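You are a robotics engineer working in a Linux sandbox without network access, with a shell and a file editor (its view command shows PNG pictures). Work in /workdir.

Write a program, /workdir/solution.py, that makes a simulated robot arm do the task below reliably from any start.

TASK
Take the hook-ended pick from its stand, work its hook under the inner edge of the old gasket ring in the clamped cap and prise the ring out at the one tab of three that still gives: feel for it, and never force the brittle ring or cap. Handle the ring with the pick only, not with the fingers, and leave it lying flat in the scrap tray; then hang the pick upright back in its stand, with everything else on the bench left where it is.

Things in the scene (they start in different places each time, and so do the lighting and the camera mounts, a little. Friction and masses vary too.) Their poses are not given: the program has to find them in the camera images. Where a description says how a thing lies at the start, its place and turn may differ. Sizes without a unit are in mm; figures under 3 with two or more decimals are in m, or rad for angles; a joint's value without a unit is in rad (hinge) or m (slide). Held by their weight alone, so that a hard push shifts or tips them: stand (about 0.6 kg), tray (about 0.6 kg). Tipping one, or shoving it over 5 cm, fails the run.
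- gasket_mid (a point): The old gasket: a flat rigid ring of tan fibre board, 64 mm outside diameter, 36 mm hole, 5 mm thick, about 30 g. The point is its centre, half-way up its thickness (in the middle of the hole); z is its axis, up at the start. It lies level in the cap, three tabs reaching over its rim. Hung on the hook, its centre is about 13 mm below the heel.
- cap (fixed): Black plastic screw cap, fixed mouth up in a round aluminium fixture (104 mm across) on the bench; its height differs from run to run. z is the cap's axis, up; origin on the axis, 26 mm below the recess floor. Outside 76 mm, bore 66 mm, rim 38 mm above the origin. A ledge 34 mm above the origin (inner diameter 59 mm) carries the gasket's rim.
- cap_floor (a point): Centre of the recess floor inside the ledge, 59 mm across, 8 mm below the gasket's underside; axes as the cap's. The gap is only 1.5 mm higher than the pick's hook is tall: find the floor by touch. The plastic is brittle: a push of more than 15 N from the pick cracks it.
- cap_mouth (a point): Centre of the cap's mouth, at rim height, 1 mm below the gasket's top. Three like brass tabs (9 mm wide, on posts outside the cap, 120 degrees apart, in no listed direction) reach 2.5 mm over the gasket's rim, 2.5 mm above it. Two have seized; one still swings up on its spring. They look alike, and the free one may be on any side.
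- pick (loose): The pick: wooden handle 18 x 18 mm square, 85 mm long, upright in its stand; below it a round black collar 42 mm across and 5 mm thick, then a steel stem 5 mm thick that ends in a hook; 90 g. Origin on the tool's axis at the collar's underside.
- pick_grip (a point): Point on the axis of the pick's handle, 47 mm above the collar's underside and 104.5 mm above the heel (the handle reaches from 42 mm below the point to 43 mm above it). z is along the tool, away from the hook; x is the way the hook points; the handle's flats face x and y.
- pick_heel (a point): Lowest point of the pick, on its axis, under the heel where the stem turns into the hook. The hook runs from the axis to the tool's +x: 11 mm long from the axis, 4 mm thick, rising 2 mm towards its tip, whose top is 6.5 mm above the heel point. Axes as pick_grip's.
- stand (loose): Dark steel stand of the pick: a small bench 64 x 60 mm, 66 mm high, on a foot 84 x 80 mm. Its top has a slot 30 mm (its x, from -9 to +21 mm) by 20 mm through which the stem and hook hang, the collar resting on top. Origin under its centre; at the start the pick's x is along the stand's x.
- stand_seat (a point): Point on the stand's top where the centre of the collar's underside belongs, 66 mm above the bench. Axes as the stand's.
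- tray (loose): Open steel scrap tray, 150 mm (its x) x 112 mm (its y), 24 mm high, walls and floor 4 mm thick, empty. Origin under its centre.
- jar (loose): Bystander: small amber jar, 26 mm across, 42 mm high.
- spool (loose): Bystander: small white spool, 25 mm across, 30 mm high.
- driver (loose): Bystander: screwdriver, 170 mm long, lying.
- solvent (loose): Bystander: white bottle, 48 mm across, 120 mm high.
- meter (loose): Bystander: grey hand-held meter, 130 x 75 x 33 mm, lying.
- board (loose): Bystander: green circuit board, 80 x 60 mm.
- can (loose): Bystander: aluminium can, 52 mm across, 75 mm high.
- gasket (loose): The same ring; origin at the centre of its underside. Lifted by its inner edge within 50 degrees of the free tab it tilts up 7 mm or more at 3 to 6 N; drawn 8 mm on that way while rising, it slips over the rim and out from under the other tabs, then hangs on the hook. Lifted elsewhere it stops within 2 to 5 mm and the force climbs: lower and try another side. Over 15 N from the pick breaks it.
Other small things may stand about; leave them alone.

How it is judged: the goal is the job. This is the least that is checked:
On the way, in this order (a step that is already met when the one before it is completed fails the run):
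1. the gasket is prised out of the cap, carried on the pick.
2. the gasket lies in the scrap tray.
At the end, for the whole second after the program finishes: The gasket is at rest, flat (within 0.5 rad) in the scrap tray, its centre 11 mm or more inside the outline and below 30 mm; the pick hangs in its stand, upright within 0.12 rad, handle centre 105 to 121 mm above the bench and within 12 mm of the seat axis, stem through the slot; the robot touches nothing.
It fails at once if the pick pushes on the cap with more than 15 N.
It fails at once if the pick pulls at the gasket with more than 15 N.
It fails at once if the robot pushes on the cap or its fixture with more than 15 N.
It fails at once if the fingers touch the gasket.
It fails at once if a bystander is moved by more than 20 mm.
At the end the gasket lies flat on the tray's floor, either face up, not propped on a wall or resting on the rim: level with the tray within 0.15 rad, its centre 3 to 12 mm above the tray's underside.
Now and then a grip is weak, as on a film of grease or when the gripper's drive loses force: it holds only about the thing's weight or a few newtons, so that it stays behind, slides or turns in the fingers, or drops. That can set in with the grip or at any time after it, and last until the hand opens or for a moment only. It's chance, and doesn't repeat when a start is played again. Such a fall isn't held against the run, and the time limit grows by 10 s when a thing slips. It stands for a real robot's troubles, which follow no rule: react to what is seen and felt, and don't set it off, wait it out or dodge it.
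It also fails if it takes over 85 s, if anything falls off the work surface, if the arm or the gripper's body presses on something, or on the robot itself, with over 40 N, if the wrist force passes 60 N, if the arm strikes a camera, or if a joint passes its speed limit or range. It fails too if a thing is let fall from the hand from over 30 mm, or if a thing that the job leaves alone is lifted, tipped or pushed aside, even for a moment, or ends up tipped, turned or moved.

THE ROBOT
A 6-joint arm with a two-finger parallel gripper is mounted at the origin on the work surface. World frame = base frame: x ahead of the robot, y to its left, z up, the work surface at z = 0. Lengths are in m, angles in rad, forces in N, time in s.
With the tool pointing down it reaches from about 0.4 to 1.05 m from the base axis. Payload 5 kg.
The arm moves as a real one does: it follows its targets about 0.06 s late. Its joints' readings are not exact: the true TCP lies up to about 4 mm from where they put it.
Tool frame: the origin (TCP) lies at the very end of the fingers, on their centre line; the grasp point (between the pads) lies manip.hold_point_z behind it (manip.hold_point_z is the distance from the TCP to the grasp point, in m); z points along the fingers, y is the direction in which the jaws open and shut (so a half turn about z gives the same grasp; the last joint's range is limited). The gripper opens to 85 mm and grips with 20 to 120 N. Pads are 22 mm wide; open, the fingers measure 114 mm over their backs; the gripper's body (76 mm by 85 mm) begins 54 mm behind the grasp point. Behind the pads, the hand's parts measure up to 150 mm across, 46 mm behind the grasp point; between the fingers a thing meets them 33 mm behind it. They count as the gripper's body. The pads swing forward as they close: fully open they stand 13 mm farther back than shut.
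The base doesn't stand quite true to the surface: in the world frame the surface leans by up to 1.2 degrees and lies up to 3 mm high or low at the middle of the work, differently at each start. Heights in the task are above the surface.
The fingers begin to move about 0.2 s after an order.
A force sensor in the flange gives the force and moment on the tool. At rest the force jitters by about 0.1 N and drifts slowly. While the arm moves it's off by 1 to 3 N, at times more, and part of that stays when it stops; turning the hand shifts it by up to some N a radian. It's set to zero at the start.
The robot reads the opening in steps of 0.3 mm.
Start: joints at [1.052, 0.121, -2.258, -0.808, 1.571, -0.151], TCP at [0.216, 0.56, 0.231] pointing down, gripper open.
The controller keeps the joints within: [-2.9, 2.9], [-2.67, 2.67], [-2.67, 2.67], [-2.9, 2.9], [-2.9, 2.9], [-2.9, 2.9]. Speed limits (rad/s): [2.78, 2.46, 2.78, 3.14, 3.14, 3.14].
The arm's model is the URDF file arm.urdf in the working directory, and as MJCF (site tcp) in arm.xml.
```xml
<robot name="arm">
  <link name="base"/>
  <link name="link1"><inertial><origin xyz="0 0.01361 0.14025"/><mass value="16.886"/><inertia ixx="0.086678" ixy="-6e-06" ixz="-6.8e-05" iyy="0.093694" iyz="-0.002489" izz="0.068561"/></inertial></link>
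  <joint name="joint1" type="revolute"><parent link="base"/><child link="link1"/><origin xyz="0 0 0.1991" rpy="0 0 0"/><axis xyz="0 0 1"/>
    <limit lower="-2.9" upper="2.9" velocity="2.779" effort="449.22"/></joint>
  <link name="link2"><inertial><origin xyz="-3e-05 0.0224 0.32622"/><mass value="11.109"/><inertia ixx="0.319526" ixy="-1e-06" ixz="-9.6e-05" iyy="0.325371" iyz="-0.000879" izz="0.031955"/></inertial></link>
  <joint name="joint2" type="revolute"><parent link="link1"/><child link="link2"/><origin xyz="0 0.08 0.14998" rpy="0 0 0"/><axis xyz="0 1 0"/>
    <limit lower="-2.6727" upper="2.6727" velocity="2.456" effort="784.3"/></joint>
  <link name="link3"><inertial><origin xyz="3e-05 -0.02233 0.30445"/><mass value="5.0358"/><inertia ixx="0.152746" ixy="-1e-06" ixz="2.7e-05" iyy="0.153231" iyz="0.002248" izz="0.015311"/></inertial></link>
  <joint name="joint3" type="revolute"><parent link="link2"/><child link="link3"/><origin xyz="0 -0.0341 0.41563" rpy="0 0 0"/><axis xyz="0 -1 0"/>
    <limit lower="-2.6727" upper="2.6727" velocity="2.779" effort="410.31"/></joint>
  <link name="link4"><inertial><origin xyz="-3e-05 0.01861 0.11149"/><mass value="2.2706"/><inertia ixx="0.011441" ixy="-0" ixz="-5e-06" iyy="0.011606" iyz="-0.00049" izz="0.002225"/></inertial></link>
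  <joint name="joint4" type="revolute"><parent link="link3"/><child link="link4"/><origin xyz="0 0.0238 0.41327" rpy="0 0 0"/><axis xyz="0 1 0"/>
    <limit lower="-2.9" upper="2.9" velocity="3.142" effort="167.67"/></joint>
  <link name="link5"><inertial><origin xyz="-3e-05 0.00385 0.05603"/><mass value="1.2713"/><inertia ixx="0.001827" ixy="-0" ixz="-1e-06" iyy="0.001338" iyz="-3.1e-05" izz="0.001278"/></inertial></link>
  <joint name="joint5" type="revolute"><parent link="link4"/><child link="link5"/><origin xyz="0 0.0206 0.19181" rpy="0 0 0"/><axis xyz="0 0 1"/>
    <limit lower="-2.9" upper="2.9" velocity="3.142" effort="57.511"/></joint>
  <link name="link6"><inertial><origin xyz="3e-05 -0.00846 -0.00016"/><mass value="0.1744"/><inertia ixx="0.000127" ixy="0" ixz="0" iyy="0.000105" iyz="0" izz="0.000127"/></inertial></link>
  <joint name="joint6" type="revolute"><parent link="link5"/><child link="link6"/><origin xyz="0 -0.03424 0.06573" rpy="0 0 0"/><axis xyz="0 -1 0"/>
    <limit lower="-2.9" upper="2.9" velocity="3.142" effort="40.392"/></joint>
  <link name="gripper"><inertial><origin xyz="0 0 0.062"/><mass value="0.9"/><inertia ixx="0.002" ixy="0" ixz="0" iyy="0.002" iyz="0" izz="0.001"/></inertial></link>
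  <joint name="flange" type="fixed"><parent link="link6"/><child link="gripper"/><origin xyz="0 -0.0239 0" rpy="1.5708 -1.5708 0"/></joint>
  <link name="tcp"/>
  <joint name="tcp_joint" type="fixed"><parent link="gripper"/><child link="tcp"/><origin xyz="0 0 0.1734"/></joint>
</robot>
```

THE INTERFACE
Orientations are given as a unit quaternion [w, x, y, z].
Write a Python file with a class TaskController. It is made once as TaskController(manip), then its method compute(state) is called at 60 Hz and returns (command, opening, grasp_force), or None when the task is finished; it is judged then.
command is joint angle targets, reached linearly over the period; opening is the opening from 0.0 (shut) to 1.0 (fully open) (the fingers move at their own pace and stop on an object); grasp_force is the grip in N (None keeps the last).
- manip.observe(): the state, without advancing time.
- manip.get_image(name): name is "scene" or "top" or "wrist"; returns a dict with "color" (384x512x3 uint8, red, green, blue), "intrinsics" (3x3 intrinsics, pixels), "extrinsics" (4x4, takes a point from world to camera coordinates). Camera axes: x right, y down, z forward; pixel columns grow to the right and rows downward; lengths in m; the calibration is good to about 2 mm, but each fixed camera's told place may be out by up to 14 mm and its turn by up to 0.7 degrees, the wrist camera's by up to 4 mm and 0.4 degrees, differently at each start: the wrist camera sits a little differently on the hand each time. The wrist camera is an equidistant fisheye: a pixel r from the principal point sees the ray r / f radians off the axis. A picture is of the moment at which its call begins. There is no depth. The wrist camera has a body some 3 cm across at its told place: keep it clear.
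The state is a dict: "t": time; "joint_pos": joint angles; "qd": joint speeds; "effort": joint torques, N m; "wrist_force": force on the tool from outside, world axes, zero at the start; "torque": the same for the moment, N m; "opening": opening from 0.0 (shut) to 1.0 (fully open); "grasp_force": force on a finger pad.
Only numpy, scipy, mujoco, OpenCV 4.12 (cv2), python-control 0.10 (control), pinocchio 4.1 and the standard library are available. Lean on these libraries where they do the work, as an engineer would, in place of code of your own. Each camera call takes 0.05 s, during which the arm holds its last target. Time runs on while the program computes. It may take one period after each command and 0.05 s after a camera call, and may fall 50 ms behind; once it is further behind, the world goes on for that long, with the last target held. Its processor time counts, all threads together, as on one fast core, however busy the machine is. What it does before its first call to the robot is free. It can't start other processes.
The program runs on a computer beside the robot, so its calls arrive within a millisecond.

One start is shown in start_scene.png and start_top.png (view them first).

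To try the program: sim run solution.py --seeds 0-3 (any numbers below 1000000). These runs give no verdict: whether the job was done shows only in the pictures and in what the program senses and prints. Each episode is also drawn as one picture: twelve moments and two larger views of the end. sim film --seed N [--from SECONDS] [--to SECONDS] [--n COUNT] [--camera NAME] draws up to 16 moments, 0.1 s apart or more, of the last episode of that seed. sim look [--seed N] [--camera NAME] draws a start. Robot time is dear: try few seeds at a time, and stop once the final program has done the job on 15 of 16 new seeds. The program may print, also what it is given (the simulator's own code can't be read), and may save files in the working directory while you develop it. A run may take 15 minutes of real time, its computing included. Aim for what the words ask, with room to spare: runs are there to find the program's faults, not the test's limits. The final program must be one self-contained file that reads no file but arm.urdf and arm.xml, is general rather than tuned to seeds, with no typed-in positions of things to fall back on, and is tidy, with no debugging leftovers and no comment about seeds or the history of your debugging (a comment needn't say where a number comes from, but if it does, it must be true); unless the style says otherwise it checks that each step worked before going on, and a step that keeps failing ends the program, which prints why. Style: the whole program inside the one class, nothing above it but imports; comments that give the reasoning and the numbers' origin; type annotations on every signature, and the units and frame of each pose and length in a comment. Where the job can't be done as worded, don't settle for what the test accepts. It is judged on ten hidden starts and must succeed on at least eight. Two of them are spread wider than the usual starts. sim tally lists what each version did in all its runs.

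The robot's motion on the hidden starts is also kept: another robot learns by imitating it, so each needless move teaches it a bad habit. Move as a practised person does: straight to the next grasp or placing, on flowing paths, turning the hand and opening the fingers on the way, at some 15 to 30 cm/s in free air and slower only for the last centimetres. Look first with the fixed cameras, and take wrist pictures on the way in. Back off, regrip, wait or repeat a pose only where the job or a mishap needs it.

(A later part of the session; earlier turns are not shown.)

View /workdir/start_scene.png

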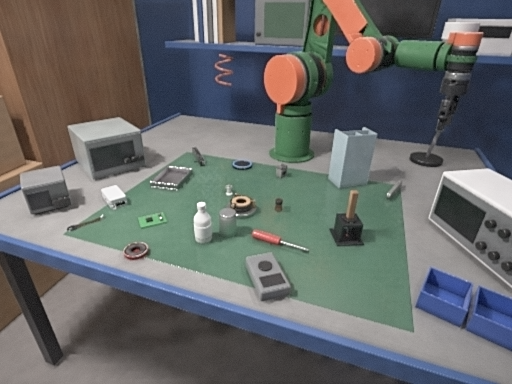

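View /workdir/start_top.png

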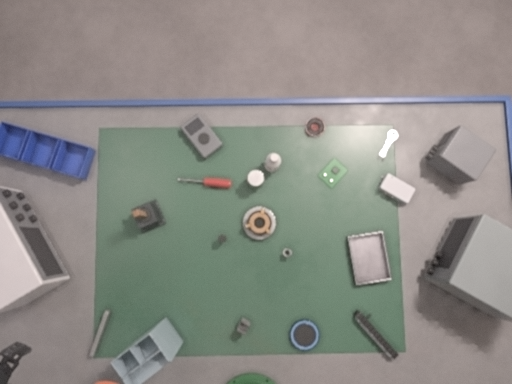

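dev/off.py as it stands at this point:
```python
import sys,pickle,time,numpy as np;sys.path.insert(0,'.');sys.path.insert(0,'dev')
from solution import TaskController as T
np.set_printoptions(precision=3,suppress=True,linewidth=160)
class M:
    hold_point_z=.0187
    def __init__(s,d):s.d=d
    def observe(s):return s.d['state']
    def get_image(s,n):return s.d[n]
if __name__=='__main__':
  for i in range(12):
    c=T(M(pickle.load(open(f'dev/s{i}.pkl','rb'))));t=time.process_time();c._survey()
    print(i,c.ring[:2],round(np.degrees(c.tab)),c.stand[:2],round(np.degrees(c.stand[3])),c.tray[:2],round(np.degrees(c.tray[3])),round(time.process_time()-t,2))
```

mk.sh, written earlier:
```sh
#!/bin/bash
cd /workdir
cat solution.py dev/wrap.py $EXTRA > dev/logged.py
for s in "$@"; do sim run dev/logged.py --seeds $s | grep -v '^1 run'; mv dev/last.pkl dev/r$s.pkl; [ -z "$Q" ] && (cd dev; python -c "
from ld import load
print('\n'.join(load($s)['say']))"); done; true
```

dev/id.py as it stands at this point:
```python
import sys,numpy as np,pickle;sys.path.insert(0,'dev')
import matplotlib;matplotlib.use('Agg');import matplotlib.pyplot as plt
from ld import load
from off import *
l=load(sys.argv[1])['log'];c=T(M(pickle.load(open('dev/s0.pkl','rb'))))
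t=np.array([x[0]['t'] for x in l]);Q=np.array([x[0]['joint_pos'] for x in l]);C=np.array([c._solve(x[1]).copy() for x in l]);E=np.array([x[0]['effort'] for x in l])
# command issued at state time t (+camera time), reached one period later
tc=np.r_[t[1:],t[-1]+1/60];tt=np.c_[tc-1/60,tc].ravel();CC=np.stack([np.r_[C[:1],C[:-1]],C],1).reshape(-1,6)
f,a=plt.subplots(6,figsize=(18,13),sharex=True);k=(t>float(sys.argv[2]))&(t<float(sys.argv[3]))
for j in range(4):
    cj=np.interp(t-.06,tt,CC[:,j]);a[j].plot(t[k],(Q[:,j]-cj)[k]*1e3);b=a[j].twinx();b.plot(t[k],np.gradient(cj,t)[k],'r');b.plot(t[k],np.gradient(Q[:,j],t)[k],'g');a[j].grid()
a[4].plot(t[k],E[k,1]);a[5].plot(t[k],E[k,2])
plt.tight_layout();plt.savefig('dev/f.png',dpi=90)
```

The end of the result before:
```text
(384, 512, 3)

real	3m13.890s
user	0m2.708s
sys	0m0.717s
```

```bash
cd /workdir; cat > dev/scan.py <<'E'
import sys;sys.path.insert(0,'dev')
from off import *
import cv2,glob
base=pickle.load(open('dev/s0.pkl','rb'));out=[];R=[]
for s in range(100,180):
    d=dict(base,top=dict(base['top'],color=cv2.imread(f'dev/looks/{s}.png')[...,::-1].copy()))
    c=T(M(d))
    try:
        for _ in c._survey():pass
    except Exception as e:print(s,'FAIL',e);continue
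    im=dict(d['top'],fisheye=False);v=im['color'].copy()
    P=lambda p:tuple(np.round(c._project(im,np.array(p))).astype(int))
    for h in c.headings:cv2.line(v,P(c.ring[:3]+.045*c._along(h)[:3]),P(c.ring[:3]+.075*c._along(h)[:3]),(255,0,0),1)
    for pose,(a,b),z in((c.stand,(.05,.048),0),(c.tray,(.083,.064),.024)):
        cv2.polylines(v,[np.array([P(c._place(pose,[a*i,b*j,z])) for i,j in((1,1),(1,-1),(-1,-1),(-1,1))])],True,(255,255,0),1)
    v=v[130:310,110:420].copy();cv2.putText(v,str(s),(2,12),0,.45,(255,255,255),1);out.append(v)
    R.append([s,*c.ring[:2],np.hypot(*c.ring[:2]),*c.stand[:2],np.hypot(*c.stand[:2]),np.degrees(c.stand[3]),*c.tray[:2],np.hypot(*c.tray[:2]),np.degrees(c.tray[3])])
for k in(0,1):cv2.imwrite(f'dev/z{k}.png',np.vstack([np.hstack(out[k*40+r*5:k*40+r*5+5]) for r in range(8)])[...,::-1])
R=np.array(R);print(R.min(0),R.max(0),sep='\n')
for col in(3,6,10,7):print(col,'\n',R[np.argsort(R[:,col] if col!=7 else -abs(R[:,7]))[:4]])
print(R[np.argsort(-R[:,3])[:3]])
E
python dev/scan.py
```

View /workdir/dev/z0.png

View /workdir/dev/z1.png

```text
158 FAIL the tray is not to be seen
Traceback (most recent call last):
  File "/workdir/dev/scan.py", line 18, in <module>
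    for k in(0,1):cv2.imwrite(f'dev/z{k}.png',np.vstack([np.hstack(out[k*40+r*5:k*40+r*5+5]) for r in range(8)])[...,::-1])
                                              ~~~~~~~~~^^^^^^^^^^^^^^^^^^^^^^^^^^^^^^^^^^^^^^^^^^^^^^^^^^^^^^^^^
ValueError: all the input array dimensions except for the concatenation axis must match exactly, but along dimension 1, the array at index 0 has size 1550 and the array at index 7 has size 1240
```

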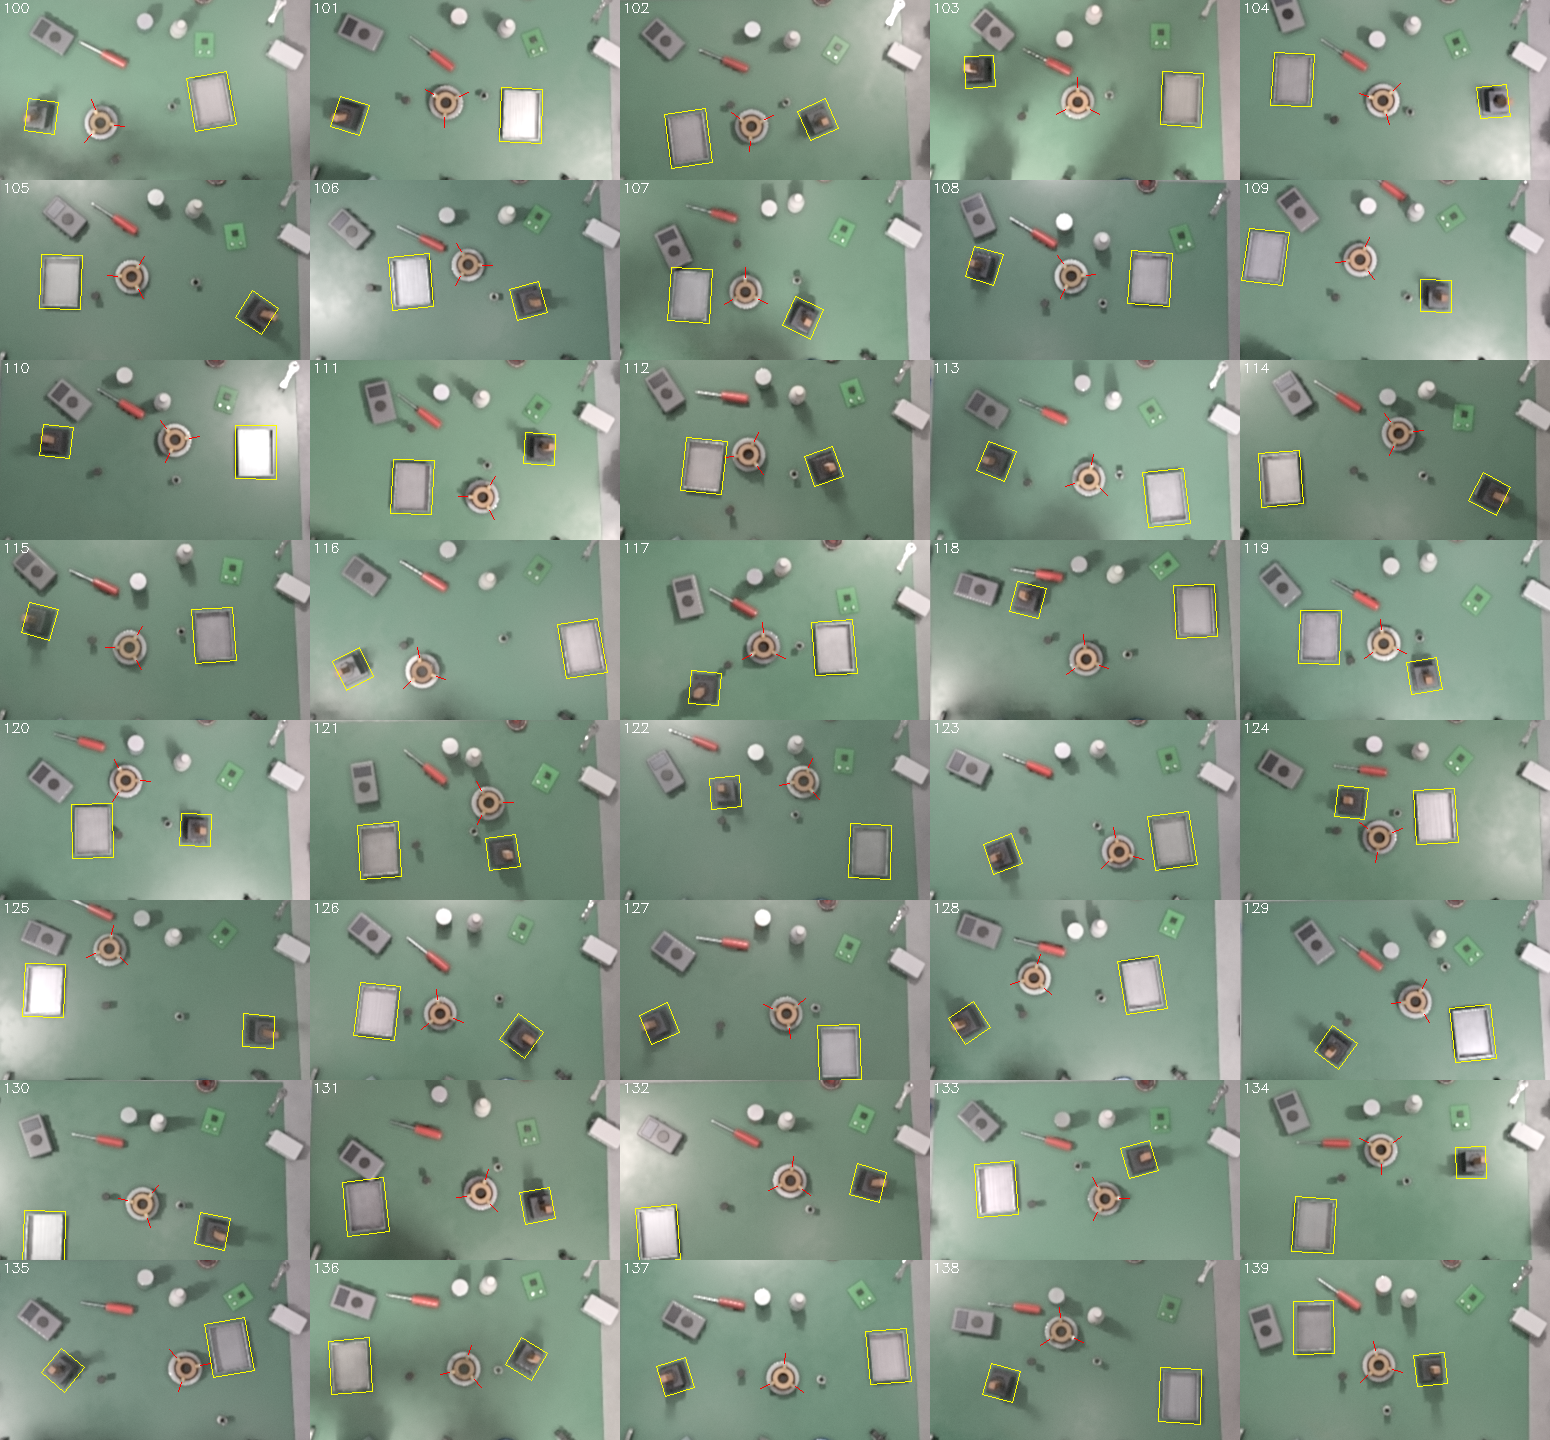

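```text
The path /workdir/dev/z1.png does not exist. Please provide a valid path.
```

```bash
cd /workdir; cat > dev/v5.py <<'E'
import sys;sys.path.insert(0,'dev')
from off import *
import cv2
base=pickle.load(open('dev/s0.pkl','rb'));o=[]
for s in (158,110,102,116):
    v=cv2.imread(f'dev/looks/{s}.png')[...,::-1].astype(np.float32)+4;g=(2*v[...,1]-v[...,0]-v[...,2])/v.sum(2)
    o.append(np.hstack([v[100:370]-4,np.dstack([np.clip(g[100:370]*1000+80,0,255)]*3)]).astype(np.uint8))
cv2.imwrite('dev/z.png',np.vstack(o)[...,::-1])
E
python dev/v5.py
```

View /workdir/dev/z.png

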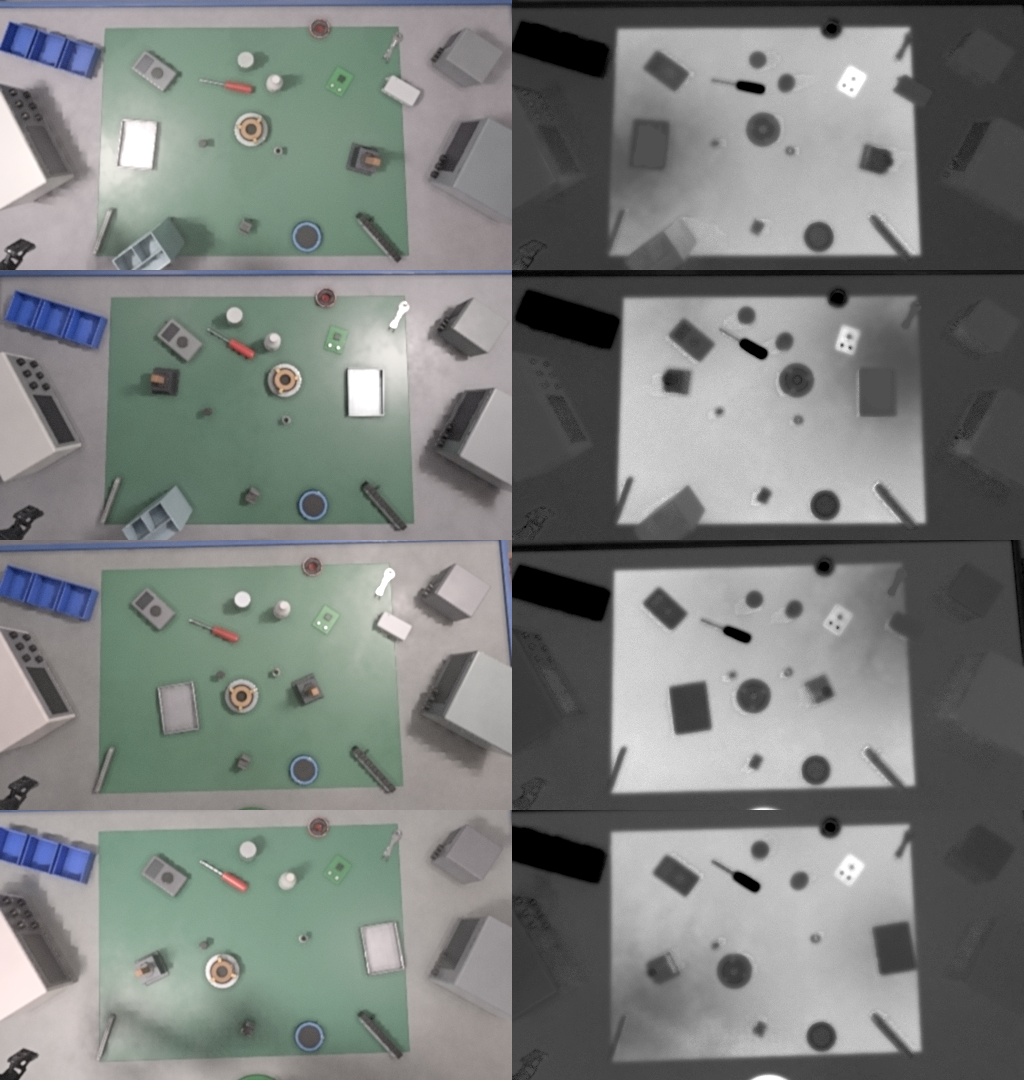

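```bash
cd /workdir && cat solution.py
```

```bash
cd /workdir && cat dev/scan.py; cat dev/mk.sh; cat dev/sum.py; cat dev/ed.py; ls dev
```

```text
import collections
from typing import Any, Callable, Generator

import cv2
import mujoco
import numpy as np
from scipy.spatial.transform import Rotation


class TaskController:
    """Prises a gasket out of a cap with a hooked pick, scraps it and hangs the pick up again.

    The job is a generator that is advanced once per control period.

    Lengths are in m, angles in rad, forces in N, times in s. Poses come in two kinds:
      hand pose   [x, y, z, yaw, pitch] of the TCP, world frame. Yaw is the heading of the tool's x
                  (the camera's side); pitch is about the jaws' axis, 0 with the fingers down.
      thing pose  [x, y, z, yaw, roll, pitch], world frame unless it says "hand frame".
    The hand frame is the tool frame turned over: origin at the TCP, x to the camera, z up the hand.
    A heading is the direction in which the hook points, about the world's z.
    """

    Steps = Generator[None, None, Any]

    class Abort(Exception):
        """A step has failed for good."""

    class Slip(Exception):
        """The pick has moved in the fingers."""

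    class Drop(Abort):
        """The pick is no longer between the fingers."""

    PERIOD = 1 / 60
    UP = np.array([0.0, 0.0, 1.0, 0.0, 0.0])  # as a change of hand pose

    # Sizes from the task sheet, m.
    SEAT = 0.066  # the stand's top, above the bench
    HANDLE = (0.005, 0.090)  # the handle's two ends, above the collar's underside
    STEM = 0.0575  # the collar's underside, above the heel
    RECESS = 0.013  # the gasket's top, above the cap's floor
    EDGE = 0.0155  # the stem's axis from the gasket's centre when it meets the hole's edge (18 - 2.5 mm)
    HANG = 0.045  # the lowest point of the hanging gasket, below the heel (13 + 32 mm)
    TRAY_FLOOR = 0.004  # above the tray's underside

    # The grasp point, m above the collar's underside: 22 mm below the handle's end, which thus stays
    # 11 mm clear of the palm.
    GRIP = 0.068
    HEEL = np.array([0.0, 0.0, -0.107])  # where that puts the heel, hand frame
    # Whatever is carried stays this high, m, world z: over the 120 mm bottle on a leaning bench.
    CLEAR = 0.135

    WIDE = 0.6  # opening about the handle: 51 mm, 16 mm to spare on either side

    # Colour mixes (red, green, blue) in which a thing is brighter than what surrounds it.
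    TAN, NOT_GREEN, DARK_NOT_GREEN = (1, 0, -1), (1, -2, 1), (1, -3, 1)

    def __init__(self, manip: Any) -> None:
        self.model = mujoco.MjModel.from_xml_path("arm.xml")
        self.data = mujoco.MjData(self.model)
        self.manip = manip
        self.state = manip.observe()
        self.joints = np.array(self.state["joint_pos"], float)  # last joint targets
        self.pose = np.r_[self._hand(self.joints)[0], self.joints[0] - self.joints[5], 0]  # commanded hand pose
        self.moves: list[dict] = []  # strokes under way; they add up
        self.haste = 0  # periods for which the strokes run fast, to make up for a camera call
        self.pace = 1.0  # share of their speed at which the strokes run; less against a resistance
        self.opening = 1.0
        self.forces: collections.deque = collections.deque(maxlen=15)  # the last 0.25 s, world axes
        self.unloaded = np.zeros(3)  # the reading in the cap, at the hand's present yaw, with nothing on the hook

        self.mount_error = np.zeros(3)  # of the wrist camera, camera frame
        self.hand_to_camera = np.eye(4)
        self.stand = self.ring = self.tray = np.zeros(6)  # thing poses: underside, top face, underside
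        self.stand_seen = False  # by the wrist camera
        self.handle = np.zeros(3)  # where the hanging pick is to be grasped, world frame
        self.headings: list[float] = []  # towards the tabs not yet found seized
        self.floor: float | None = None  # world z of the cap's floor, once it has been felt
        self.seat: np.ndarray | None = None  # world [x, y, z] of the hanging pick's heel, and the yaw of the hand on it
        self.hook = 0.0  # heading less the hand's yaw: 0 or pi
        self.hook_known = False  # the hook has been felt to catch, so it does point that way
        self.held: np.ndarray | None = None  # thing pose of the handle's grasp point, hand frame
        self.held_seen = np.zeros(6)  # the same as the camera last saw it; only its changes are trusted
        self.faltered = False  # the pads' force has dipped since the grip was last checked
        self.steps = self._job()

    def compute(self, state: dict) -> tuple[np.ndarray, float, float] | None:
        self.state = state
        self.forces.append(np.array(state["wrist_force"]))
        self.faltered |= self._limp()
        try:
            if self.held is not None and self.state["opening"] < 0.1:
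                self.held, self.opening = None, self.WIDE
                self._halt()
                self.steps.throw(self.Drop("the pick has dropped"))
            else:
                next(self.steps)
        except StopIteration:
            return None
        except self.Abort as reason:
            print(f"Stopped: {reason}.")
            return None
        self._advance()
        # A firm grip: only the pads' friction keeps the pick from pivoting when the hook is pushed.
        return self._solve(self.pose), self.opening, 110.0

    # ---------------------------------------------------------------- the job

    def _job(self) -> Steps:
        yield from self._survey()
        try:
            yield from self._fetch_gasket()
            yield from self._scrap_gasket()
        except self.Abort:
            if self.held is not None:
                yield from self._hang_pick()
                yield from self._withdraw()
            raise
        yield from self._hang_pick()
        yield from self._withdraw()

    def _fetch_gasket(self) -> Steps:
        """Ends with the gasket on the hook. A grip that fails is renewed, with the pick back in its stand."""
        self.opening = self.WIDE
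        self._travel(self._grasp_pose(0.115), 0.29)  # the fingertips pass 70 mm above the handle
        yield from self._come_down("stand", self._see_stand, lambda: self._grasp_pose(0.0), 0.08, 0.003, insist=True)
        for _ in range(4):
            try:
                yield from self._take_pick()
                yield from self._prise()
                return
            except (self.Slip, self.Drop) as mishap:
                print(f"{self.state['t']:.1f} s: {mishap}; taking a new grip at the stand.")
            if self.held is not None:
                yield from self._hang_pick()
            # A pick that dropped while its stem was in the slot hangs there again; elsewhere it is lost.
            yield from self._until(lambda: self.state["opening"] > 0.55 and not self.moves, 1.5)
            yield from self._check_hanging()
            if np.linalg.norm(self.pose[:2] - self.handle[:2]) > 0.012:
                self._go(self._grasp_pose(0.06), 0.15)
                yield from self._until(lambda: self._left() < 0.01)
            self._go(self._grasp_pose(0.0), 0.12)
            yield from self._until(lambda: self._left() < 0.003)
        raise self.Abort("the pick keeps slipping")

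    def _grasp_pose(self, above: float) -> np.ndarray:
        """The hand pose, camera over the stand's open side, with the grasp point `above` its place on the handle."""
        pose = np.r_[self.handle, self._reachable(self.stand[3], self.stand), 0]
        pose += (above - self.manip.hold_point_z) * self.UP
        # A lean about the heel would carry the pads off the handle; across them, the closing jaws see to it.
        along = self._along(pose[3])
        return pose - along * (np.cross(self._lean(pose), [0, 0, self.GRIP + self.STEM]) @ along[:3])

    def _take_pick(self) -> Steps:
        """Closes the fingers on the handle and draws the pick out of its slot."""
        self.opening = 0.0  # the fingers start 0.2 s later, when the hand has arrived
        yield from self._until(lambda: self.state["opening"] < 0.24, 1.5)
        # Should the hand still be a little high, it stays there rather than press the collar on the stand.
        self.pose = self.pose + self.UP * max(self._hand(self.state["joint_pos"])[0][2] - self._hand(self.joints)[0][2], 0)
        yield from self._wait(0.1)
        if not 0.14 < self.state["opening"] < 0.28:  # the handle's 18 mm are 0.21
            self.opening = self.WIDE
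            raise self.Slip("the fingers did not close on the handle")
        # The jaws have centred and squared the handle across them; along them it stands as it was seen.
        place, axes = self._hand(self.state["joint_pos"])
        self.held = np.r_[(self.handle - place) @ axes * [1, 0, 1], 0, 0, np.arcsin(axes[2, 0])]
        self.held_seen = self.held.copy()
        self.held_seen = self._find_held((yield from self._picture()))
        self.faltered = False
        if self.seat is None:
            self.seat = np.r_[self._heel(), self.pose[3]]
        if self._limp():
            raise self.Slip("the grip is limp")

        self._go(self._goal() + (self.CLEAR - self.seat[2]) * self.UP, 0.17)
        # 62 mm take the hook out of the slot. The grip is checked well before that, while the handle would
        # still be between the pads had the pick stayed behind.
        yield from self._until(lambda: self._heel()[2] > self.seat[2] + 0.005 or self._limp())
        self._check_grip((yield from self._picture()), True)
        yield from self._until(lambda: self._heel()[2] > self.seat[2] + 0.062)

    def _prise(self) -> Steps:
        """Tries the tabs in turn until one gives, and lifts the gasket out there."""
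        if not self.hook_known:
            # The tabs are taken in one sweep of the wrist, from the nearer end.
            self.headings.sort(key=lambda heading: self._reachable(heading - self.hook, self.ring))
            turns = [abs(self._reachable(h - self.hook, self.ring) - self.pose[3]) for h in self.headings]
            if turns[-1] < turns[0]:
                self.headings.reverse()
        self._travel(self._over(self.ring, self.CLEAR - self.ring[2], self.headings[0]), 0.27)
        for _ in range(2):
            # The stem goes in 3 mm behind the centre, which leaves 10 mm in front of the hook's tip. It slows
            # to a creep 7 mm above the floor, whose height the pictures give to about 3 mm.
            if (yield from self._come_down("gasket", self._see_ring, lambda: self._in_cap(0.007, -0.003), 0.06, 0.003)):
                self._go(self._goal() + 0.004 * self.UP, 0.015)
                yield from self._until(lambda: not self.moves)
            try:
                yield from self._work_loose()
            except (self.Slip, self.Abort):
                if self.held is not None:
                    yield from self._leave_cap()
                raise
            # Straight up: the gasket's far edge trails across the cap and keeps it in the crook of the hook.
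            self._go(self._over(self._heel(), self.CLEAR + self.HANG - self._heel()[2], self.headings[0]), 0.10)
            yield from self._until(lambda: self._left() < 0.055)
            image = yield from self._picture()
            self._follow_grip(image)
            if self._fit_ring(image, self.ring)[1] < 0.5:
                if self._on_hook(image):
                    return
                raise self.Abort("the gasket is neither in the cap nor on the hook")
        raise self.Abort("the gasket stays in the cap")

    def _in_cap(self, height: float, ahead: float = 0.0) -> np.ndarray:
        """The hand pose with the heel `height` above the cap's floor, `ahead` of the centre towards the present tab."""
        floor = self.ring[2] - self.RECESS if self.floor is None else self.floor
        return self._over(np.r_[self.ring[:2], floor], height, self.headings[0], ahead)

    def _ahead(self) -> float:
        """How far the heel is from the gasket's centre, in the hook's direction."""
        return (self._heel() - self.ring[:3]) @ self._along(self.pose[3] + self.hook)[:3]

    def _work_loose(self) -> Steps:
        """From the hook in the hole to the gasket out from under the tabs."""
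        for renewals_left in (2, 1, 0):
            try:
                yield from self._find_floor()
                for _ in range(3):
                    yield from self._find_free_tab()
                    if (yield from self._draw_out()):
                        return
                    print(f"{self.state['t']:.1f} s: the gasket snags; letting it down to start afresh.")
                    yield from self._set_down()
                    self._go(self._in_cap(0.0007, self.EDGE - 0.007), 0.02)
                    yield from self._until(lambda: self._left() < 0.001)
                raise self.Abort("the gasket keeps snagging and is not to be forced")
            except self.Slip as slip:
                if not renewals_left:
                    raise
                print(f"{self.state['t']:.1f} s: {slip}; taking a new grip in the cap.")
            yield from self._regrip_in_cap()

    def _find_floor(self) -> Steps:
        """Creeps down in the middle of the hole until the floor is felt."""
        # At 4 mm/s the hand is stopped by about 5 N, of the 15 N that crack the floor.
        self._go(self._in_cap(-0.006, -0.003), 0.004)
        self.unloaded = self._force()
        if not (yield from self._feel(-self.UP, 2.5)):
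            self._check_grip((yield from self._picture()), False)
            raise self.Abort("the cap's floor is not felt")
        if self._heel()[2] > self.ring[2] - 0.005:
            raise self.Abort("the hook lands on the gasket instead of in its hole")
        if self.floor is None:
            self.floor = self._heel()[2]
        yield from self._leave_floor(0.0)

    def _leave_floor(self, doubt: float) -> Steps:
        """Notes a touch of the floor, whose height may be out by `doubt` here, and rises clear of it."""
        # The floor stays where it is, so a touch tells how far the pick has slid in the fingers.
        slide = self._heel()[2] - self.floor
        self.held[2] -= slide - np.clip(slide, -doubt, doubt)
        if self.faltered or abs(slide) > 0.001:
            self.held_seen, self.faltered = self._find_held((yield from self._picture())), False
        # The hook has 1.5 mm of headroom under the gasket: it travels half-way up.
        self._go(self._goal() + (self._in_cap(0.0007) - self._goal()) * self.UP, 0.004)
        yield from self._wait(0.1)

    def _find_free_tab(self) -> Steps:
        """Ends with the gasket tilted up under the tab that gives."""
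        for _ in range(5):
            felt = yield from self._try_tab()
            if felt == "gives":
                return
            # Down again by touch, in case the pull has drawn the pick out of the fingers a little.
            self._go(self._goal() + (self._in_cap(-0.0015) - self._goal()) * self.UP, 0.005)
            if not (yield from self._feel(-self.UP, 2.7, zero=self.unloaded)):
< truncated lines 277-776 >
...s[(i + 1) % 4], z], [*normals[i], 0], count))
            if high - low > 0.01 and facing[i] != facing[i - 1]:
                outward = normals[i - 1] if facing[i] else normals[i]
                edges.append(self._line([*corners[i], low], [*corners[i], high], [*outward, 0], count))
        return np.concatenate(edges)

    def _outside(self, image: dict, pose: np.ndarray, outline: np.ndarray, *others: np.ndarray) -> np.ndarray:
        """The marks of an outline that the picture shows outside the other outlines of the same thing."""
        pixels = [self._project(image, self._place(pose, o[:, 0])).astype(np.float32) for o in (outline, *others)]
        hulls = [cv2.convexHull(p) for p in pixels[1:]]
        return outline[[all(cv2.pointPolygonTest(h, p, True) < -1 for h in hulls) for p in pixels[0].tolist()]]

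    def _fit(self, image: dict, parts: list, guess: np.ndarray, spread: list, reach: int) -> tuple[np.ndarray, float]:
        """Moves a thing's outline onto the picture's edges.

        parts: (colour mix, outline) pairs. spread: how far each entry of the guessed thing pose may be out.
        reach: pixels over which the outline is first slid about as a whole.
        Returns the thing pose and its quality: the share of the outline that lies on an edge.
        """
        marks = np.concatenate([outline for _, outline in parts])
        cuts = np.cumsum([len(outline) for _, outline in parts])[:-1]
        prior = 1 / np.square(spread)

        def pixels(at: np.ndarray, nudge: np.ndarray | float = 0.0) -> np.ndarray:
            return self._project(image, self._place(at, marks[:, 0] + nudge))

        def read(where: np.ndarray) -> np.ndarray:
            return np.concatenate([self._sample(self._mix(image, mix), part)
                                   for (mix, _), part in zip(parts, np.split(where, cuts))])

        pose = guess
        for window in (4, 3, 2.5):  # pixels searched on either side of each mark
            centre = drawn = pixels(pose)
            along = pixels(pose, 1e-3 * marks[:, 1]) - drawn
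            normal = along[:, ::-1] * [1, -1] / np.linalg.norm(along, axis=1, keepdims=True)
            normal *= np.sign(((pixels(pose, 1e-4 * marks[:, 2]) - drawn) * normal).sum(axis=1, keepdims=True))
            if reach:
                shifts = np.mgrid[-reach:reach + 1:2, -reach:reach + 1:2].reshape(2, -1).T
                contrast = read((drawn - 2 * normal)[:, None] + shifts) - read((drawn + 2 * normal)[:, None] + shifts)
                centre, reach = drawn + shifts[np.tanh(contrast / 30).sum(axis=0).argmax()], 0
            # Each mark's edge is the steepest fall, over 2 pixels, on the way out.
            offsets = np.arange(-window - 1, window + 1.01, 0.25)
            profile = read(centre[:, None] + offsets[:, None] * normal[:, None])
            fall = profile[:, :-8] - profile[:, 8:]
            best = fall.argmax(axis=1)
            found = (fall.max(axis=1) > 4) & (best > 0) & (best < fall.shape[1] - 1)
            miss = offsets[4 + best] + ((centre - drawn) * normal).sum(axis=1)
            slope = np.stack([((pixels(pose + h) - drawn) * normal).sum(axis=1) for h in 1e-4 * np.eye(6)], axis=1) / 1e-4
            # Reweighted least squares: marks that are hidden or have caught another edge lose their say.
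            weight = found * 1.0
            for _ in range(5):
                step = np.linalg.solve(slope.T @ (weight[:, None] * slope) + np.diag(prior),
                                       slope.T @ (weight * miss) + prior * (guess - pose))
                rest = miss - slope @ step
                weight = found / (1 + (rest / 0.7) ** 2)
            pose = pose + step
        return pose, float(np.mean(found * np.exp(-rest ** 2 / 2)))

    def _fit_ring(self, image: dict, guess: np.ndarray, depth: float = 0.02) -> tuple[np.ndarray, float]:
        """The gasket's top face, lying level; `depth` is how far its height may be out."""
        parts = [(self.TAN, np.concatenate([self._circle(0.032, 1, 36), self._circle(0.018, -1, 24)]))]
        for reach in (28, 0):
            guess, quality = self._fit(image, parts, guess, [0.02, 0.02, depth, 1e-4, 1e-4, 1e-4], reach)
        return guess, quality

    def _fit_tray(self, image: dict, guess: np.ndarray, depth: float, reach: int) -> tuple[np.ndarray, float]:
        """The tray by its rim: its outer walls mirror the mat and cannot be told from it."""
        # The colour's edge shows 1.3 mm outside the 150 x 112 mm rim (measured against touch).
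        rim = self._box((0.0763, 0.0573), 0.024, 0.024, np.zeros(3), 12)
        return self._fit(image, [(self.NOT_GREEN, rim)], guess, [0.02, 0.02, depth, 0.15, 0.003, 0.003], reach)

    def _handle(self, image: dict, stand: np.ndarray) -> np.ndarray:
        """The outline of the handle of the hanging pick, stand frame."""
        return self._box((0.009, 0.009), *np.add(self.HANDLE, self.SEAT), self._eye(image, stand), 7)

    def _fit_stand(self, image: dict, guess: np.ndarray, depth: float, reach: int) -> tuple[np.ndarray, float]:
        """The stand with the pick in it."""
        eye, handle = self._eye(image, guess), self._handle(image, guess)
        foot = self._box((0.042, 0.040), 0.0, 0.004, eye, 12)
        top = self._box((0.032, 0.030), self.SEAT, self.SEAT, eye, 12)
        body = self._box((0.032, 0.030), 0.0, self.SEAT, eye, 12)
        steel = np.concatenate([self._outside(image, guess, foot, body, handle),
                                self._outside(image, guess, top, foot, handle)])
        return self._fit(image, [(self.TAN, handle), (self.NOT_GREEN, steel)], guess,
                         [0.02, 0.02, depth, 0.3, depth, depth], reach)

    def _fit_held(self, image: dict, guess: np.ndarray) -> tuple[np.ndarray, float]:
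        """The handle between the pads, hand frame: it can slide along the fingers and pivot about the jaws' axis."""
        low, high = np.subtract(self.HANDLE, self.GRIP)
        outline = [self._line([0.009, -0.009, low], [0.009, 0.009, low], [1, 0, 0], 12),
                   self._line([-0.009, -0.009, high], [-0.009, 0.009, high], [-1, 0, 0], 12),
                   self._line([0.009, 0.009, low], [0.009, 0.009, high], [0, 1, 0], 12)]
        self._mix(image, self.TAN)
        return self._fit(self._in_hand_frame(image), [(self.TAN, np.concatenate(outline))], guess,
                         [1e-4, 0.002, 0.01, 1e-3, 0.005, 0.1], 0)

    # ---------------------------------------------------------------- finding the things

    def _survey(self) -> Steps:
        """Finds everything in the top camera's picture, to about 15 mm: its mounting is no better known."""
        top = dict(self.manip.get_image("top"), fisheye=False)
        self._calibrate((yield from self._picture()))
        # A map of the arm's reach, world frame, 20 mm above the bench, in 4 mm cells.
        x, y = np.meshgrid(np.arange(0.25, 1.0, 0.004), np.arange(-0.6, 0.6, 0.004), indexing="ij")
        grid = np.dstack([x, y, np.full_like(x, 0.02)])
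        tan, mat, bright = self._colours(top, grid)
        u, v = np.mgrid[-26:27, -26:27] * 0.004
        radius = np.hypot(u, v)

        def mean(plane: np.ndarray, mask: np.ndarray, *less: np.ndarray) -> np.ndarray:
            """About every cell, the mean under one mask less the means under the others."""
            kernel = mask / mask.sum() - sum(m / m.sum() for m in less)
            return cv2.filter2D(plane, -1, kernel.astype(np.float32), borderType=cv2.BORDER_REPLICATE)

        def peak(score: np.ndarray, height: float, name: str) -> np.ndarray:
            """The thing pose at the best cell, moved along the line of sight to the height of what was seen."""
            if score.max() < 0.35:  # a perfect match scores 1
                raise self.Abort(f"the {name} is not to be seen")
            eye, cell = self._eye(top, np.zeros(6)), grid.reshape(-1, 3)[score.argmax()]
            return np.r_[eye + (cell - eye) * (height - eye[2]) / (cell[2] - eye[2]), 0, 0, 0]

        # The gasket: a tan band round a dark hole, at least 39 mm up. The tabs: three brass patches round it.
        band = (radius > 0.020) & (radius < 0.032)
        guess = peak(mean(tan, band) * np.clip(2 * mean(bright, band, radius < 0.014), 0, 1), 0.045, "gasket")
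        self.ring = self._fit_ring(top, guess, 1e-4)[0]
        around = self._circle(1.0, 1, 72)[:, 0]
        brass = self._colours(top, self.ring[:3] + np.linspace(0.036, 0.043, 4)[:, None, None] * around)[0].mean(axis=0)
        first = np.angle(brass @ (around[:, 0] + 1j * around[:, 1]) ** 3) / 3
        self.headings = [first + k * 2 * np.pi / 3 for k in range(3)]

        # The pick: a lone tan spot amid dark steel. The stand is too nearly square for this camera to give
        # more than its yaw within a quarter turn.
        lone = mean(tan, radius < 0.011) - 2 * mean(tan, (radius > 0.028) & (radius < 0.040))
        away = np.hypot(x - self.ring[0], y - self.ring[1]) > 0.07
        guess = peak(lone * mean(1 - mat, radius < 0.035) * away, self.SEAT + self.GRIP, "pick") * [1, 1, 0, 0, 0, 0]
        self.stand = max((self._fit_stand(top, guess + [0, 0, 0, a, 0, 0], 0.001, 2)
                          for a in np.radians(np.arange(-90, 90, 15))), key=lambda fit: fit[1])[0]
        self.stand[3] = (self.stand[3] + np.pi / 4) % (np.pi / 2) - np.pi / 4
        self.handle = self._place(self.stand, [0, 0, self.SEAT + self.GRIP])

        # The tray: a rectangle of its size with mat all round and none inside.
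        scores = {}
        for a in np.radians(np.arange(-90, 90, 15)):
            out = np.maximum(abs(u * np.cos(a) + v * np.sin(a)) - 0.075, abs(v * np.cos(a) - u * np.sin(a)) - 0.056)
            scores[a] = mean(mat, abs(out - 0.008) < 0.006, abs(out + 0.008) < 0.006, out < 0)
        turn = max(scores, key=lambda a: scores[a].max())
        guess = peak(scores[turn], 0.024, "tray") * [1, 1, 0, 0, 0, 0] + [0, 0, 0, turn, 0, 0]
        self.tray = self._fit_tray(top, guess, 0.001, 0)[0]

    def _calibrate(self, image: dict) -> None:
        """Corrects the wrist camera's told place by where it sees the wide-open pads."""
        place, axes = self._hand(self.state["joint_pos"])
        self.hand_to_camera = image["extrinsics"] @ np.block([[axes, place[:, None]], [0, 0, 0, 1]])
        # Hand frame: faces 85 mm apart, ends 13 mm behind the TCP. The rubber shows 20 mm wide (measured).
        outline = []
        for y in (-0.0425, 0.0425):
            front, back = [0.01, y, 0.013], [-0.01, y, 0.013]
            outline += [self._line(front, back, [0, 0, -1]), self._line(back, [-0.01, y, 0.048], [-1, 0, 0]),
                        self._line(front, [0.01, np.sign(y) * 0.05, 0.013], [0, 0, -1], 6)]
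        shift, quality = self._fit(self._in_hand_frame(image), [(self.DARK_NOT_GREEN, np.concatenate(outline))],
                                   np.zeros(6), [0.003, 0.003, 0.003, 0.004, 1e-4, 1e-4], 12)
        if quality > 0.5:  # else the told place, good to 4 mm, has to do
            self.mount_error = self.hand_to_camera[:3, :3] @ shift[:3]
            self.hand_to_camera[:3, 3] += self.mount_error

    def _see_stand(self, image: dict, still: bool) -> bool:
        """Updates the poses of the stand and the handle; the first time also which of its sides is the longer."""
        pose = self._fit_stand(image, self.stand, 0.006, 10 if self.stand_seen else 36)[0]
        guesses = [pose] if self.stand_seen else [np.r_[pose[:3], pose[3] - k * np.sign(pose[3]) * np.pi / 2, 0, 0]
                                                  for k in (0, 1)]
        fits = sorted((self._fit_stand(image, guess, 0.006, 0) for guess in guesses), key=lambda fit: -fit[1])
        pose, quality = fits[0]
        if quality < 0.45 or not (still or self.stand_seen or quality > fits[1][1] + 0.08):
            return False
        # What the top camera was out by here, it is out by for the cap and the tray too.
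        error = (pose - self.stand) * [1, 1, 0, 0, 0, 0]
        self.stand, self.ring, self.tray, self.stand_seen = pose, self.ring + error, self.tray + error, True
        handle = self._find_handle(image)
        self.handle = self._place(pose, [0, 0, self.SEAT + self.GRIP]) if handle is None else handle
        return True

    def _find_handle(self, image: dict) -> np.ndarray | None:
        """Where the hanging pick is to be grasped, world frame: it need not be dead over the seat."""
        pose, quality = self._fit(image, [(self.TAN, self._handle(image, self.stand))], self.stand,
                                  [0.005, 0.005, 5e-4, 0.02, 0.003, 0.003], 16)
        return self._place(pose, [0, 0, self.SEAT + self.GRIP]) if quality > 0.4 else None

    def _see_ring(self, image: dict, still: bool) -> bool:
        """Checks the grip and updates the gasket's pose. A blurred picture has to match well to be believed."""
        self._check_grip(image, True)
        pose, quality = self._fit_ring(image, self.ring)
        if quality < (0.35 if still else 0.5):
            return False
        self.ring = pose
        return True

    def _see_tray(self, image: dict, still: bool) -> bool:
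        """Follows the grip and updates the tray's pose."""
        self._follow_grip(image)
        pose, quality = self._fit_tray(image, self._fit_tray(image, self.tray, 0.008, 28)[0], 0.008, 0)
        if quality < (0.35 if still else 0.5):
            return False
        self.tray = pose
        return True

    def _on_hook(self, image: dict) -> bool:
        """Whether the lower half of a gasket is seen hanging from the hook, at any likely swing and twist."""
        angle = np.linspace(np.pi, 2 * np.pi, 15)
        arc = 0.025 * np.c_[0 * angle, np.cos(angle), np.sin(angle)] - [0, 0, 0.018]  # from the point of suspension
        hook = self._place(self.held, [0.005 * np.cos(self.hook), 0, 0.005 - self.GRIP - self.STEM])
        arcs = [self._place(np.r_[hook, twist, 0, swing], arc)
                for twist in np.linspace(-0.6, 0.6, 7) for swing in np.linspace(-0.3, 0.3, 7)]
        return self._colours(self._in_hand_frame(image), np.array(arcs))[0].mean(axis=1).max() > 0.55

    def _in_tray(self, image: dict) -> bool:
        """Whether the gasket is seen lying flat on the tray's floor."""
        top = self.TRAY_FLOOR + 0.005
        u, v = np.mgrid[-0.07:0.0701:0.002, -0.052:0.0521:0.002]
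        floor = self._place(self.tray, np.dstack([u, v, np.full_like(u, top)]))
        radius = np.hypot(*np.mgrid[-16:17, -16:17] * 0.002)
        band = (radius > 0.019) & (radius < 0.031)
        kernel = np.float32(band / band.sum() - (radius < 0.016) / (radius < 0.016).sum())
        score = cv2.filter2D(self._colours(image, floor)[0], -1, kernel, borderType=cv2.BORDER_CONSTANT)
        guess = np.r_[floor.reshape(-1, 3)[score.argmax()], 0, 0, 0]
        pose, quality = self._fit_ring(image, guess, 0.005)
        return quality > 0.5 and abs(pose[2] - guess[2]) < 0.01
```

```text
import sys;sys.path.insert(0,'dev')
from off import *
import cv2,glob
base=pickle.load(open('dev/s0.pkl','rb'));out=[];R=[]
for s in range(100,180):
    d=dict(base,top=dict(base['top'],color=cv2.imread(f'dev/looks/{s}.png')[...,::-1].copy()))
    c=T(M(d))
    try:
        for _ in c._survey():pass
    except Exception as e:print(s,'FAIL',e);continue
    im=dict(d['top'],fisheye=False);v=im['color'].copy()
    P=lambda p:tuple(np.round(c._project(im,np.array(p))).astype(int))
    for h in c.headings:cv2.line(v,P(c.ring[:3]+.045*c._along(h)[:3]),P(c.ring[:3]+.075*c._along(h)[:3]),(255,0,0),1)
    for pose,(a,b),z in((c.stand,(.05,.048),0),(c.tray,(.083,.064),.024)):
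        cv2.polylines(v,[np.array([P(c._place(pose,[a*i,b*j,z])) for i,j in((1,1),(1,-1),(-1,-1),(-1,1))])],True,(255,255,0),1)
    v=v[130:310,110:420].copy();cv2.putText(v,str(s),(2,12),0,.45,(255,255,255),1);out.append(v)
    R.append([s,*c.ring[:2],np.hypot(*c.ring[:2]),*c.stand[:2],np.hypot(*c.stand[:2]),np.degrees(c.stand[3]),*c.tray[:2],np.hypot(*c.tray[:2]),np.degrees(c.tray[3])])
for k in(0,1):cv2.imwrite(f'dev/z{k}.png',np.vstack([np.hstack(out[k*40+r*5:k*40+r*5+5]) for r in range(8)])[...,::-1])
R=np.array(R);print(R.min(0),R.max(0),sep='\n')
for col in(3,6,10,7):print(col,'\n',R[np.argsort(R[:,col] if col!=7 else -abs(R[:,7]))[:4]])
print(R[np.argsort(-R[:,3])[:3]])
#!/bin/bash
cd /workdir
cat solution.py dev/wrap.py $EXTRA > dev/logged.py
for s in "$@"; do sim run dev/logged.py --seeds $s | grep -v '^1 run'; mv dev/last.pkl dev/r$s.pkl; [ -z "$Q" ] && (cd dev; python -c "
from ld import load
print('\n'.join(load($s)['say']))"); done; true
import sys,numpy as np
from ld import load
for s in sys.argv[1:]:
    D=load(s);l=D['log'];t=np.array([x[0]['t'] for x in l]);F=np.array([x[0]['wrist_force'] for x in l]);G=np.array([x[0]['grasp_force'] for x in l]);O=np.array([x[0]['opening'] for x in l])
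    print('== seed',s,'%.1f s'%t[-1],'min q3 %.3f'%min(x[0]['joint_pos'][2] for x in l),'max|q6| %.2f'%max(abs(x[0]['joint_pos'][5]) for x in l))
    w=(G<20)&(O<.24);e=np.flatnonzero(np.diff(np.r_[0,w,0]))
    for a,b in e.reshape(-1,2):
        if b-a>4:print('  weak %.1f-%.1f G %.1f'%(t[a],t[b-1],np.median(G[a:b])))
    for x in D['say']:
        if 'feel' in x and 'True' in x:
            t0=float(x.split()[0]);z=np.median(F[(t>t0-.9)&(t<t0-.45)],0);x+=' PEAK %.1f'%np.linalg.norm(F[(t>t0-.2)&(t<t0+.4)]-z,axis=1).max()
        if 'grip False' in x and float(x.split()[-1])>.7:continue
        if x.split()[1] in('stand','tray','handle','ring') and (float(x.split()[-1])>.62 or x.split()[0]=='0.0'):continue
        print(x)
def ed(*pairs):
    s=open('/workdir/solution.py').read()
    for a,b in pairs:
        assert s.count(a)==1,(s.count(a),a)
        s=s.replace(a,b)
    open('/workdir/solution.py','w').write(s)
cap0.py
coarse.py
ed.py
ex1.pkl
ex1.py
f.png
id.py
id2.py
id3.py
inj.py
inj2.py
k.py
lay.py
lay2.py
ld.py
logged.py
looks
m_scene.png
m_top.png
m_wrist.png
mk.sh
mont.py
off.py
r0.pkl
r1.pkl
r12.pkl
r13.pkl
r14.pkl
r15.pkl
r16.pkl
r17.pkl
r18.pkl
r19.pkl
r20.pkl
r21.pkl
r22.pkl
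r6.pkl
r7.pkl
r8.pkl
s0.pkl
s1.pkl
s10.pkl
s11.pkl
s2.pkl
s3.pkl
s4.pkl
s5.pkl
s6.pkl
s7.pkl
s8.pkl
s9.pkl
scan.py
show.py
sum.py
top.py
tr.py
v0_solution.py
v1.py
v2.py
v2_solution.py
v3.py
v3_solution.py
v4.py
v5.py
vis.py
w.png
wrap.py
z.png
z.py
z0.png
z6.png
```

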